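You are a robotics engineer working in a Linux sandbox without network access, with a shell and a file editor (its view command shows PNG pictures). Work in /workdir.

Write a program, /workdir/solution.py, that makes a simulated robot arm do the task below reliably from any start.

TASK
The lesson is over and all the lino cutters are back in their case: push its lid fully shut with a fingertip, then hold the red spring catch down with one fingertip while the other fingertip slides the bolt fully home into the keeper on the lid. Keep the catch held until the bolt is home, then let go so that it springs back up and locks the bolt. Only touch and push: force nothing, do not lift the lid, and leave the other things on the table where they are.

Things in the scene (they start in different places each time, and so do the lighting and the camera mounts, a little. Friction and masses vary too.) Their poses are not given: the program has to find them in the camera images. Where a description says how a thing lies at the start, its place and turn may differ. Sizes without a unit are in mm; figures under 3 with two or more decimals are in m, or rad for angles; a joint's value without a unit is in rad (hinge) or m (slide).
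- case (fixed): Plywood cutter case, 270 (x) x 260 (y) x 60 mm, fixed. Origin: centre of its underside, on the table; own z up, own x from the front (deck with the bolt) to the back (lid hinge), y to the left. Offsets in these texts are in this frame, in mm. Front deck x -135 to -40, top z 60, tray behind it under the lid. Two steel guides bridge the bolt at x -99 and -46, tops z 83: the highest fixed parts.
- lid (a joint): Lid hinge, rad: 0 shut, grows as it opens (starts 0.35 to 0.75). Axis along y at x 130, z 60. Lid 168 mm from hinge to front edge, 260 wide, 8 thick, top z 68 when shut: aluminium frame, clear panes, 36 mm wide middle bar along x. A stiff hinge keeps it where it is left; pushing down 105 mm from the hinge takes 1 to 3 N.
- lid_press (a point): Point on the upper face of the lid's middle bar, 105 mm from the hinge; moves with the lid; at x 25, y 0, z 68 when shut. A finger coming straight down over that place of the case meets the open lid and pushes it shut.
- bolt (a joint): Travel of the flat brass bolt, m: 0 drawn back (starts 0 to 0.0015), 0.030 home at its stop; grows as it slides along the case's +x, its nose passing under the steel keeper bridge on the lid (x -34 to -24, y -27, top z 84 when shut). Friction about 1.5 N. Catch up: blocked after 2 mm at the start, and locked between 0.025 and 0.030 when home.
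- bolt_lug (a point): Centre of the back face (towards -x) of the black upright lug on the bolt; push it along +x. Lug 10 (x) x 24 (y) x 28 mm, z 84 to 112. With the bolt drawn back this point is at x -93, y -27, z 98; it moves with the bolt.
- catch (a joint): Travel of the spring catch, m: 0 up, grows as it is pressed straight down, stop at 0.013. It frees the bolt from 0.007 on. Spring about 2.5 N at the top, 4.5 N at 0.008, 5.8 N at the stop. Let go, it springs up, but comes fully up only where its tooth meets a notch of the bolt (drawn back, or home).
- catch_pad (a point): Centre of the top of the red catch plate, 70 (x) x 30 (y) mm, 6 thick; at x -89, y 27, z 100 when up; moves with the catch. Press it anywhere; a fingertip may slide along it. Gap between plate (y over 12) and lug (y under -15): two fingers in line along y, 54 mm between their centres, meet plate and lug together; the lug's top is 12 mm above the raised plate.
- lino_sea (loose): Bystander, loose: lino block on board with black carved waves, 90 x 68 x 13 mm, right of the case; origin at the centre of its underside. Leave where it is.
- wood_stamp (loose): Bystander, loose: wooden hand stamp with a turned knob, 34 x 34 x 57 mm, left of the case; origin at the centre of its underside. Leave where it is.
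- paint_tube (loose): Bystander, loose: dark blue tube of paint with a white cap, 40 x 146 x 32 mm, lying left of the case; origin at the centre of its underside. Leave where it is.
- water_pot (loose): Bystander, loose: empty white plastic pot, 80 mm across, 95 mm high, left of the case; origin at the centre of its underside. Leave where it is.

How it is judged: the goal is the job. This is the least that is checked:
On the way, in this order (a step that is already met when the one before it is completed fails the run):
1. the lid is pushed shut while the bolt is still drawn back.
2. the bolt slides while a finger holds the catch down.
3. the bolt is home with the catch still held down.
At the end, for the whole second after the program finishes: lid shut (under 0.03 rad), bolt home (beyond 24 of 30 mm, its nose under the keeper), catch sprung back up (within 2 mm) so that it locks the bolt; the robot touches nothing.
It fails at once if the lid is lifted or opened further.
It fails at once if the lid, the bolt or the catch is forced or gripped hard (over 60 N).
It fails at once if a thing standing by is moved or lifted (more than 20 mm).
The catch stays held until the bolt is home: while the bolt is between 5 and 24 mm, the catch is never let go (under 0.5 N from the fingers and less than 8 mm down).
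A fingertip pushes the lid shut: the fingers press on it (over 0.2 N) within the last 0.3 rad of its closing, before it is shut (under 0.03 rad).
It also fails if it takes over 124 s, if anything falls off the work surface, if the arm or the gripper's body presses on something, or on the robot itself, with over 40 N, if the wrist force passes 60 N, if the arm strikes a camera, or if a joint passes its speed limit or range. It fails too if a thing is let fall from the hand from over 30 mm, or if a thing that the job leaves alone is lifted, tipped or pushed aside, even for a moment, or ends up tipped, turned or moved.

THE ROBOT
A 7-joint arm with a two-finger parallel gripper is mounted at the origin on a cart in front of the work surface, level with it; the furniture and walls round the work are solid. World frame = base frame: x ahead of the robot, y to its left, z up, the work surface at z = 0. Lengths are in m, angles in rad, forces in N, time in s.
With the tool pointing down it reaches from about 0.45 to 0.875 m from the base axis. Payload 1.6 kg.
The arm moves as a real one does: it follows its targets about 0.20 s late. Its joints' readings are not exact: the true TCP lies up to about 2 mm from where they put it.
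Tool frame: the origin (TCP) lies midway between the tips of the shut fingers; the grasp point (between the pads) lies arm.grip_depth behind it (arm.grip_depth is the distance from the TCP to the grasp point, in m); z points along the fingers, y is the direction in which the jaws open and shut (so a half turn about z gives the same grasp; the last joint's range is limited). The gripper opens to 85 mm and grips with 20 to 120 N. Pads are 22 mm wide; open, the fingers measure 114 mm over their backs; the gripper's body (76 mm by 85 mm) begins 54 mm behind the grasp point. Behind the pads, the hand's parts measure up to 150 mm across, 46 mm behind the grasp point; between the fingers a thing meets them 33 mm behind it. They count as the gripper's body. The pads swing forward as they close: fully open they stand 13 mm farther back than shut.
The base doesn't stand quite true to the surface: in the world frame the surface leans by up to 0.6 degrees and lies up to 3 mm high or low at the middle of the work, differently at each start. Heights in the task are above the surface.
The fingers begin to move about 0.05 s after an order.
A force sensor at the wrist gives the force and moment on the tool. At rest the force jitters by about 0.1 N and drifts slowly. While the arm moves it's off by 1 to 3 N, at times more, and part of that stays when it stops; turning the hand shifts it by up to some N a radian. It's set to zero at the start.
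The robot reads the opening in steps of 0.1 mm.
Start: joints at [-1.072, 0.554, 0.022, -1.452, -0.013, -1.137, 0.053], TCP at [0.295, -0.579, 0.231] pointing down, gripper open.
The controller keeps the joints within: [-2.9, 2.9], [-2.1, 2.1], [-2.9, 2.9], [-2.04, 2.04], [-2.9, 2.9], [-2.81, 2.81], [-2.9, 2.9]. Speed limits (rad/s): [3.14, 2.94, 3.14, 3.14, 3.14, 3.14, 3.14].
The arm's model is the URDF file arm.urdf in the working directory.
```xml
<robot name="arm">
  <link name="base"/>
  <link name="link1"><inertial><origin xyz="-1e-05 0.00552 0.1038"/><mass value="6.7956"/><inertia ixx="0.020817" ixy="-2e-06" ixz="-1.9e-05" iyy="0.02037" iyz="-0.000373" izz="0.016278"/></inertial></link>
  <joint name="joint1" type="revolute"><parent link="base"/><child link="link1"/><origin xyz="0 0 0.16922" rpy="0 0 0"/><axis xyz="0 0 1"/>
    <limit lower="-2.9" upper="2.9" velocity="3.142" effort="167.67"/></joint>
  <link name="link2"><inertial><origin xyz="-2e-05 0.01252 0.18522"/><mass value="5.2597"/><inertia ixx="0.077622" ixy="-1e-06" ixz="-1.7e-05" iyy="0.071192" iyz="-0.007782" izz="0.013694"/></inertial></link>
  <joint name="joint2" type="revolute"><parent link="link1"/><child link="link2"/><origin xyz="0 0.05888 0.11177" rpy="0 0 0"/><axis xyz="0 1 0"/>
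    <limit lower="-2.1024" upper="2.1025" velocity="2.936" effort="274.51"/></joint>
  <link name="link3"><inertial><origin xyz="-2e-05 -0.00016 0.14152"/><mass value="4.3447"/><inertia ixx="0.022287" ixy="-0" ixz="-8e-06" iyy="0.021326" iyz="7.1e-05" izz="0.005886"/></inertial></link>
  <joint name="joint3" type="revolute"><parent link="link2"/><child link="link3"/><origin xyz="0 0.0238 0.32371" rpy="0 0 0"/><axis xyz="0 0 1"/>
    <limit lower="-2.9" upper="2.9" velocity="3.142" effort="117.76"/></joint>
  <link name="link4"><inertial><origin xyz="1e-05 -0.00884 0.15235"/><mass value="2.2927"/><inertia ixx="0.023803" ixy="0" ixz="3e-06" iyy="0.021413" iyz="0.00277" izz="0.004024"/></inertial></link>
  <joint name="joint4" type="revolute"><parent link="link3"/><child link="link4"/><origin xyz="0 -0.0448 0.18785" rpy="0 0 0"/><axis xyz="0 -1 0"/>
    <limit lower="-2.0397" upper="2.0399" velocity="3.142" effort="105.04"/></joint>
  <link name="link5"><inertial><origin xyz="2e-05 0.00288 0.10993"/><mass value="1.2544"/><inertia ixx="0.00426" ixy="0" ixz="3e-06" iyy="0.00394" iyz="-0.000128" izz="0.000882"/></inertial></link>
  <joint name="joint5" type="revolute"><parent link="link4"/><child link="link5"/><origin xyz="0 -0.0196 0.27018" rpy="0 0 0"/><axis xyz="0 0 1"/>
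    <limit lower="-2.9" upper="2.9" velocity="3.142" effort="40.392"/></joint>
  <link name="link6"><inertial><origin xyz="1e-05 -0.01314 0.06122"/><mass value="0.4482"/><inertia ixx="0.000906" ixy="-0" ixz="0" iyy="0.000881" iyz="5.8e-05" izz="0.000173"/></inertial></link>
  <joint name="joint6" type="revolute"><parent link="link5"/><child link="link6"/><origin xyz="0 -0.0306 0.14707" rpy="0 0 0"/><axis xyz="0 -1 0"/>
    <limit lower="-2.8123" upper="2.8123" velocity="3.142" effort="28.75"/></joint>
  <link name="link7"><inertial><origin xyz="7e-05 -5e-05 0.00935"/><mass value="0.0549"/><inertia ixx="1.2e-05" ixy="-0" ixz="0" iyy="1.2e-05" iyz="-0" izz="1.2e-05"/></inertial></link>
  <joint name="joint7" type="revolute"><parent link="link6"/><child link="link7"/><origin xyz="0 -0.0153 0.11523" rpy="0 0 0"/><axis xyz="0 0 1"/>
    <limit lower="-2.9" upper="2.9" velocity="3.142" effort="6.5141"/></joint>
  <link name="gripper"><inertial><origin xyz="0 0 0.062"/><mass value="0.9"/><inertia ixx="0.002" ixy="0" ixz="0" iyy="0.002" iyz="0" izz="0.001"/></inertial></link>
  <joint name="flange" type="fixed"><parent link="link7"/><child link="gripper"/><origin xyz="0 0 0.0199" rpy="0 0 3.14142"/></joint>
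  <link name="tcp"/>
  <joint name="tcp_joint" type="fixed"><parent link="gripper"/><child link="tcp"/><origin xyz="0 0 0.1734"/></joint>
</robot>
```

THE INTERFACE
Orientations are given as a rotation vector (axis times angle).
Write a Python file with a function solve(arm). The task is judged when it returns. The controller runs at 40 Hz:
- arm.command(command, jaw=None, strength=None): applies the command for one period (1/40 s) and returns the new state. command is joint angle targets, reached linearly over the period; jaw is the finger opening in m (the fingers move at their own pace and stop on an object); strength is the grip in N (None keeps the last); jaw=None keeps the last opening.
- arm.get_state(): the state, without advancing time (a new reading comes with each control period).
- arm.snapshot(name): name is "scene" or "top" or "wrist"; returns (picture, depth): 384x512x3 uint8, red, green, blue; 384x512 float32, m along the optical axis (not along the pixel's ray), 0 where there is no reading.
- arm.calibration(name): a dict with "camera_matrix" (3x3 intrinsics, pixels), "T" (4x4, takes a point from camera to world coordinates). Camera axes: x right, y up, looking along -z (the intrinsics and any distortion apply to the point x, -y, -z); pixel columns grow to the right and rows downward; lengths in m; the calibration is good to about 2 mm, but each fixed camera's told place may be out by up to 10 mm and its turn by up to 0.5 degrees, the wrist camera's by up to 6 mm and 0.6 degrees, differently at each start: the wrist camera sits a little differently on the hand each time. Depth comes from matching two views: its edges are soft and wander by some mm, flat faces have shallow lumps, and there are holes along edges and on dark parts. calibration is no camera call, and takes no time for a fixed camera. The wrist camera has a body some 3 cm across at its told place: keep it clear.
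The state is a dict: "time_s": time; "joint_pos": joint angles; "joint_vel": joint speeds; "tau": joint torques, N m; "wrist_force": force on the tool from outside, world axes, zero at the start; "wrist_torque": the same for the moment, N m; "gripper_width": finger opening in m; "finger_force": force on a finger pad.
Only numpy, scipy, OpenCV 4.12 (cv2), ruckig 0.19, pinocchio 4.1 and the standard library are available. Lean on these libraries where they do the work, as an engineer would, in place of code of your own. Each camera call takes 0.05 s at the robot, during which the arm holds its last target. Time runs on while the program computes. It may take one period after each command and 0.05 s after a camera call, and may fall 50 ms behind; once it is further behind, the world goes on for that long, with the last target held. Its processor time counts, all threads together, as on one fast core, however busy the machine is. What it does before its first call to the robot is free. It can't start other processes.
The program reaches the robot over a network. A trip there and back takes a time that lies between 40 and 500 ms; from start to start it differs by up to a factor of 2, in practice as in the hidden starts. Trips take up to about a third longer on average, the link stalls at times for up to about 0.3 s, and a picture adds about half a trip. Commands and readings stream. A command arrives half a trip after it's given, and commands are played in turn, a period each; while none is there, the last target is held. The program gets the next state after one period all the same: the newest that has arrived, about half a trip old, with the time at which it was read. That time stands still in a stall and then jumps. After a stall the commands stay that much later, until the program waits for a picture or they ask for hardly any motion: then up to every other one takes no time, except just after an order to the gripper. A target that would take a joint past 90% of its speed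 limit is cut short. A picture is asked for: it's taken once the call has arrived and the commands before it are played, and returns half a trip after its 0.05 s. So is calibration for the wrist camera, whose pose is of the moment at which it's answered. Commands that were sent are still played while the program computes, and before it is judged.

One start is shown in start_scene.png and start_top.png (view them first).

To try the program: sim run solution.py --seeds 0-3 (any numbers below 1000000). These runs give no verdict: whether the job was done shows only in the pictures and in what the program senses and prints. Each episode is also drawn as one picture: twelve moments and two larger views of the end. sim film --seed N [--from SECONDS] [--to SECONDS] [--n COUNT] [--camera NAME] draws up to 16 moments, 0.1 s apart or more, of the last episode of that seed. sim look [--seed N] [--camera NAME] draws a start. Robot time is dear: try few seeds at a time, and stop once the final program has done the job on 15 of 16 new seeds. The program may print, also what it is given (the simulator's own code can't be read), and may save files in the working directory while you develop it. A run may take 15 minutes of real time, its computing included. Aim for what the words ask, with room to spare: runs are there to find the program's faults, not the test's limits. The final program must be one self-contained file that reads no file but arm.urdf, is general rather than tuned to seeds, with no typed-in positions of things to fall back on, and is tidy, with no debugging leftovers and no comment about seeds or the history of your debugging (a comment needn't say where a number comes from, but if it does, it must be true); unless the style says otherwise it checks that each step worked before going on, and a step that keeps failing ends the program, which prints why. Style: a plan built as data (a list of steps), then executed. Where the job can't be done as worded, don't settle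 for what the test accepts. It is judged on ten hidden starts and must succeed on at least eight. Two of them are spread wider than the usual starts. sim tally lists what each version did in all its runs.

View /workdir/start_scene.png

View /workdir/start_top.png

```bash
cd /workdir; ls -la; sim --help; sim run --help; sim look --help; sim film --help; nproc; python -V
```

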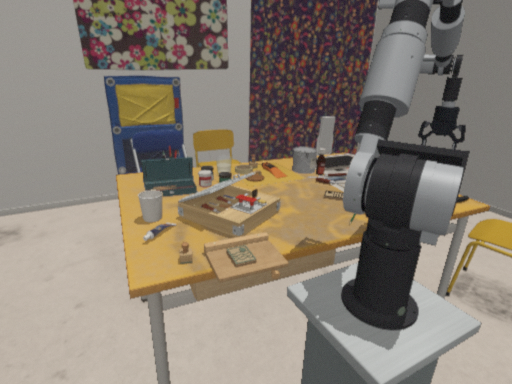

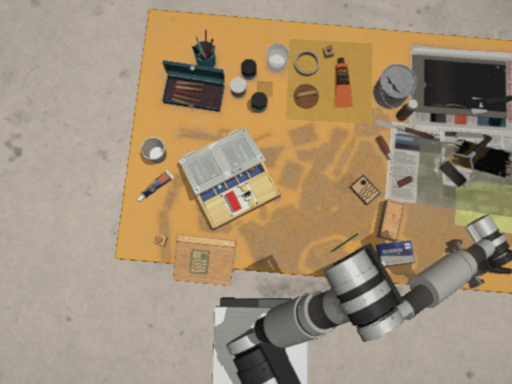

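```text
total 592
drwxr-xr-x  3 agent agent   4096 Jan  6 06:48 .
drwxr-xr-x 23 root  root    4096 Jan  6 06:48 ..
-rw-r--r--  1 agent agent   3477 Jan  1  1970 arm.urdf
drwxr-xr-x  2 agent agent   4096 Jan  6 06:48 pics
-rw-r--r--  1 agent agent 297873 Jan  1  1970 start_scene.png
-rw-r--r--  1 agent agent 289396 Jan  1  1970 start_top.png
usage: sim [-h] {run,look,film,tally} ...

positional arguments:
  {run,look,film,tally}

options:
  -h, --help            show this help message and exit
usage: sim run [-h] [--seeds SEEDS] [--film] program

positional arguments:
  program

options:
  -h, --help     show this help message and exit
  --seeds SEEDS
  --film
usage: sim look [-h] [--seed SEED] [--camera CAMERA]

options:
  -h, --help       show this help message and exit
  --seed SEED
  --camera CAMERA
usage: sim film [-h] [--seed SEED] [--from START] [--to STOP] [--n N]
                [--camera CAMERA]

options:
  -h, --help       show this help message and exit
  --seed SEED
  --from START
  --to STOP
  --n N
  --camera CAMERA
4
Python 3.13.15
```

```bash
cd /workdir; for s in 1 2 3; do sim look --seed $s --camera top; done; sim look --seed 1 --camera wrist; sim look --seed 1; ls pics; cat arm.urdf | head -5; python -c "import cv2,pinocchio,ruckig,scipy;print('ok')"; python -c "import matplotlib; print('mpl')"
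```

```text
picture: /workdir/pics/look_1.png
picture: /workdir/pics/look_2.png
picture: /workdir/pics/look_3.png
picture: /workdir/pics/look_4.png
picture: /workdir/pics/look_5.png
look_1.png
look_2.png
look_3.png
look_4.png
look_5.png
<robot name="arm">
  <link name="base"/>
  <link name="link1"><inertial><origin xyz="-1e-05 0.00552 0.1038"/><mass value="6.7956"/><inertia ixx="0.020817" ixy="-2e-06" ixz="-1.9e-05" iyy="0.02037" iyz="-0.000373" izz="0.016278"/></inertial></link>
  <joint name="joint1" type="revolute"><parent link="base"/><child link="link1"/><origin xyz="0 0 0.16922" rpy="0 0 0"/><axis xyz="0 0 1"/>
    <limit lower="-2.9" upper="2.9" velocity="3.142" effort="167.67"/></joint>
ok
Traceback (most recent call last):
  File "<string>", line 1, in <module>
    import matplotlib; print('mpl')
    ^^^^^^^^^^^^^^^^^
ModuleNotFoundError: No module named 'matplotlib'
```

View /workdir/pics/look_1.png

View /workdir/pics/look_2.png

View /workdir/pics/look_3.png

View /workdir/pics/look_4.png

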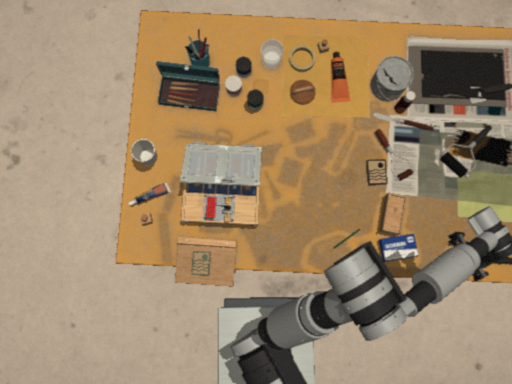

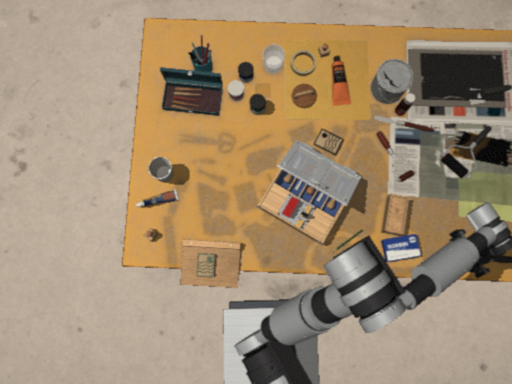

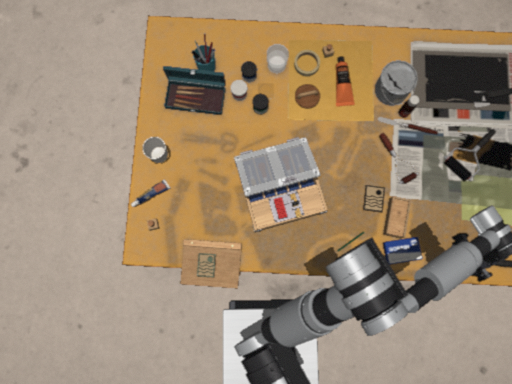

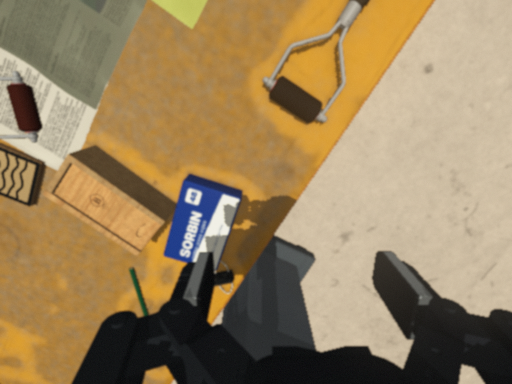

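```bash
cd /workdir; mkdir -p dev data; cat > dev/grab.py <<'E'
import numpy as np, pickle, time, os
def solve(arm):
    d={}
    s=arm.get_state(); print(s, arm.grip_depth, [a for a in dir(arm) if not a.startswith('_')])
    for n in ('top','scene','wrist'):
        d[n]=(arm.snapshot(n),arm.calibration(n)); print(n,d[n][1], arm.get_state()['time_s'])
    d['s']=s
    k=len(os.listdir('data'))
    pickle.dump(d,open(f'data/g{k}.pkl','wb'))
E
sim run dev/grab.py --seeds 0; ls data
```

```text
seed 0: ran (3.53 s)
  peaks (forces smoothed over 0.04 s; joint_speed as a share of its limit): {'wrist_N': 0.02, 'joint_speed': 0.0}
  printed:
    {'time_s': 0.0, 'joint_pos': array([-1.07180986,  0.55370585,  0.02249612, -1.45252804, -0.01292268,
           -1.13661037,  0.05283041]), 'joint_vel': array([-8.05803996e-04, -3.08825474e-04, -3.28104634e-04, -2.76843519e-05,
            3.23036189e-04,  7.78306190e-04,  5.16951075e-04]), 'tau': array([-1.52126560e-01, -4.53674487e+01, -1.66594295e+00,  1.26831769e+01,
           -5.38303426e-01, -5.69191553e-03,  1.42825017e-02]), 'wrist_force': array([0., 0., 0.]), 'wrist_torque': array([-0.00209853, -0.00135741, -0.00315653]), 'finger_force': 0.0, 'gripper_width': 0.08536} 0.0187 ['Unreachable', 'calibration', 'command', 'get_state', 'grip_depth', 'snapshot']
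    top {'camera_matrix': array([[518.0587032 ,   0.        , 258.27852421],
           [  0.        , 518.0587032 , 189.53283572],
           [  0.        ,   0.        ,   1.        ]]), 'T': array([[-0.0056988 ,  0.97959633, -0.20089437,  0.21620349],
           [-0.99997196, -0.00655866, -0.00361481,  0.03104274],
           [-0.00485865,  0.20086814,  0.97960624,  1.80536479],
           [ 0.        ,  0.        ,  0.        ,  1.        ]])} 0.4167
    scene {'camera_matrix': array([[315.104186  ,   0.        , 258.29603033],
           [  0.        , 315.104186  , 191.12279755],
           [  0.        ,   0.        ,   1.        ]]), 'T': array([[-0.50092693,  0.28636387, -0.81674228, -0.38788183],
           [-0.86485724, -0.20168669,  0.45972213,  0.51789025],
           [-0.03307824,  0.93665267,  0.34869416,  0.49315192],
           [ 0.        ,  0.        ,  0.        ,  1.        ]])} 0.9833
    wrist {'camera_matrix': array([[279.94119096,   0.        , 254.18582761],
           [  0.        , 279.94119096, 190.27540972],
           [  0.        ,   0.        ,   1.        ]]), 'T': array([[-8.90799860e-01,  4.28999161e-01,  1.49784278e-01,
             3.55009035e-01],
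           [-4.54395854e-01, -8.40914695e-01, -2.93916456e-01,
            -6.43477270e-01],
           [-1.34112381e-04, -3.29882093e-01,  9.44022133e-01,
             3.74812268e-01],
           [ 0.00000000e+00,  0.00000000e+00,  0.00000000e+00,
             1.00000000e+00]])} 2.05
1 run
g0.pkl
```

```bash
cd /workdir; cat > dev/v.py <<'E'
import numpy as np, pickle, cv2, sys
def cloud(dep,cal):
    K,T=cal['camera_matrix'],cal['T']
    v,u=np.indices(dep.shape)
    p=np.stack([(u-K[0,2])/K[0,0]*dep,-(v-K[1,2])/K[1,1]*dep,-dep],-1)
    return p@T[:3,:3].T+T[:3,3]
def show(im,dep,cal,fn,lo=-.01,hi=.2,crop=None,sc=2):
    P=cloud(dep,cal)
    z=cv2.applyColorMap(np.uint8(np.clip((P[...,2]-lo)/(hi-lo),0,1)*255),cv2.COLORMAP_TURBO); z[dep==0]=0
    a=im[...,::-1]
    if crop: a=a[crop];z=z[crop]
    cv2.imwrite(fn,cv2.resize(np.hstack([a,z]),None,fx=sc,fy=sc,interpolation=cv2.INTER_NEAREST))
E
cd dev; python -c "
from v import *
import pinocchio as pin
d=pickle.load(open('../data/g0.pkl','rb'))
(im,dep),cal=d['top']; show(im,dep,cal,'../pics/a.png',crop=np.s_[100:280,130:330],sc=4)
(im,dep),cal=d['wrist']; show(im,dep,cal,'../pics/b.png',hi=.35,sc=1.5)
m=pin.buildModelFromUrdf('../arm.urdf');da=m.createData();pin.framesForwardKinematics(m,da,d['s']['joint_pos']);M=da.oMf[m.getFrameId('tcp')].homogeneous
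np.set_printoptions(precision=4,suppress=True);print(M);print(np.linalg.inv(M)@cal['T'])
"
```

View /workdir/pics/a.png

View /workdir/pics/b.png

```text
[[ 0.4537 -0.8912 -0.0005  0.2947]
 [-0.8912 -0.4537  0.001  -0.5788]
 [-0.0011 -0.0001 -1.      0.2309]
 [ 0.      0.      0.      1.    ]]
[[ 0.0008  0.9444  0.3288  0.0848]
 [ 1.     -0.0008 -0.0002 -0.0244]
 [ 0.0001  0.3288 -0.9444 -0.144 ]
 [ 0.      0.      0.      1.    ]]
```

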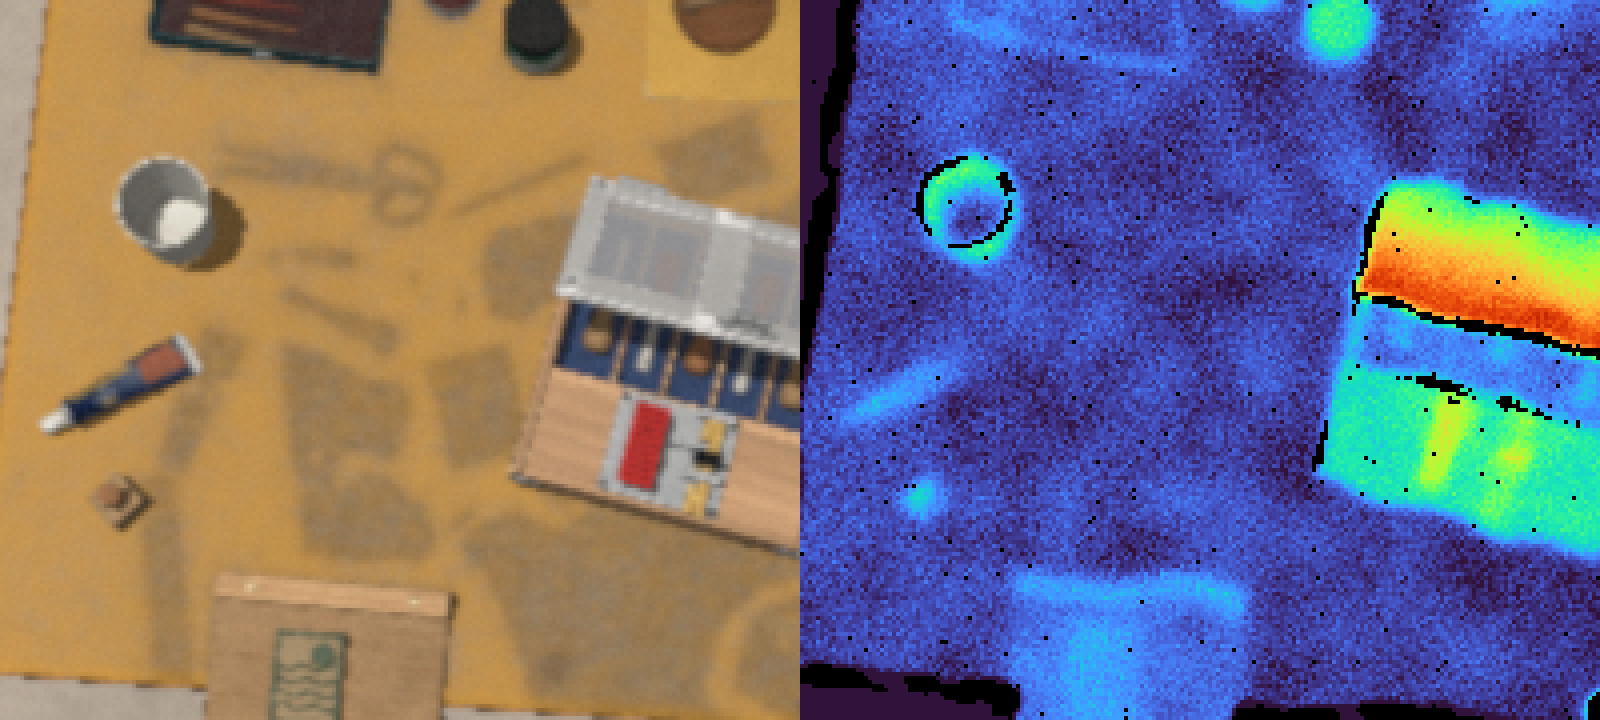

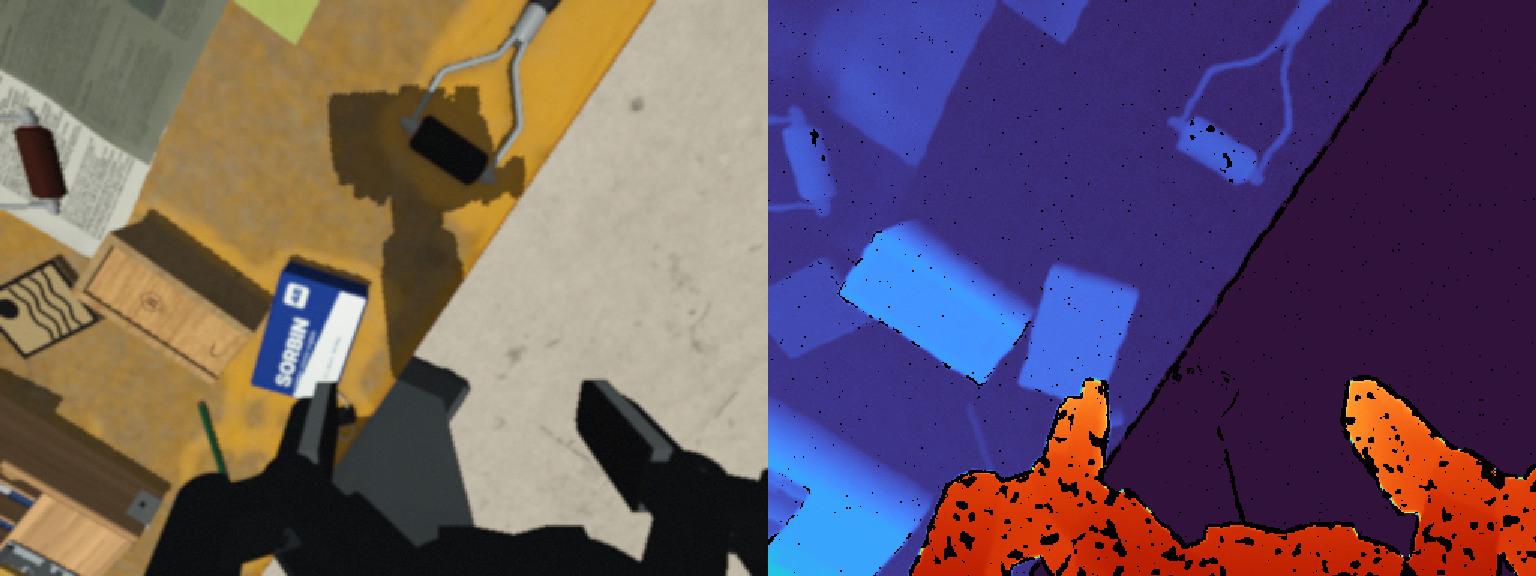

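```bash
cd /workdir; for s in 4 5 6 7 8 9 10 11 12 13 14 15; do sim look --seed $s --camera top; done >/dev/null; ls pics; cd dev; python -c "
from v import *
d=pickle.load(open('../data/g0.pkl','rb'));cal=d['top'][1]
ims=[cv2.imread(f'../pics/look_{i}.png') for i in range(6,18)]
cv2.imwrite('../pics/a.png',np.vstack([np.hstack([i[40:320,90:450] for i in ims[k:k+4]]) for k in (0,4,8)]))
P=cloud(np.full((384,512),1.74),cal)
for im in ims+[cv2.imread('../start_top.png')]:
    f=im.astype(float); m=(f[...,2]>2.5*f[...,1])&(f[...,2]>2.5*f[...,0])&(f[...,2]>90); m[:120]=0; m[:,370:]=0
    n,l,st,c=cv2.connectedComponentsWithStats(m.astype('u1')); k=1+st[1:,4].argmax(); p=P[l==k].mean(0); print(p.round(3),np.hypot(*p[:2]).round(3),st[k,4],np.median(im[l==k],0))
"
```

View /workdir/pics/a.png

```text
a.png
b.png
look_1.png
look_10.png
look_11.png
look_12.png
look_13.png
look_14.png
look_15.png
look_16.png
look_17.png
look_2.png
look_3.png
look_4.png
look_5.png
look_6.png
look_7.png
look_8.png
look_9.png
[0.499 0.03  0.087] 0.5 136 [ 53.5  57.  184. ]
[0.488 0.053 0.085] 0.491 136 [ 54.  58. 183.]
[0.502 0.012 0.088] 0.503 32 [ 58.  65. 166.]
[0.547 0.199 0.098] 0.582 142 [ 48.  51. 163.]
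[0.486 0.094 0.085] 0.495 133 [ 55.  61. 188.]
[ 0.472 -0.073  0.081] 0.478 132 [ 58.  62. 186.]
[ 0.512 -0.017  0.09 ] 0.513 131 [ 60.  67. 190.]
[ 0.478 -0.03   0.083] 0.479 140 [ 37.  40. 152.]
[0.476 0.108 0.083] 0.488 131 [ 60.  63. 188.]
[0.509 0.024 0.089] 0.51 111 [ 66.  73. 191.]
[ 0.435 -0.118  0.074] 0.451 143 [ 27.  28. 104.]
[0.543 0.081 0.096] 0.549 7 [ 67.  76. 192.]
[0.529 0.122 0.094] 0.543 129 [ 55.  59. 195.]
```

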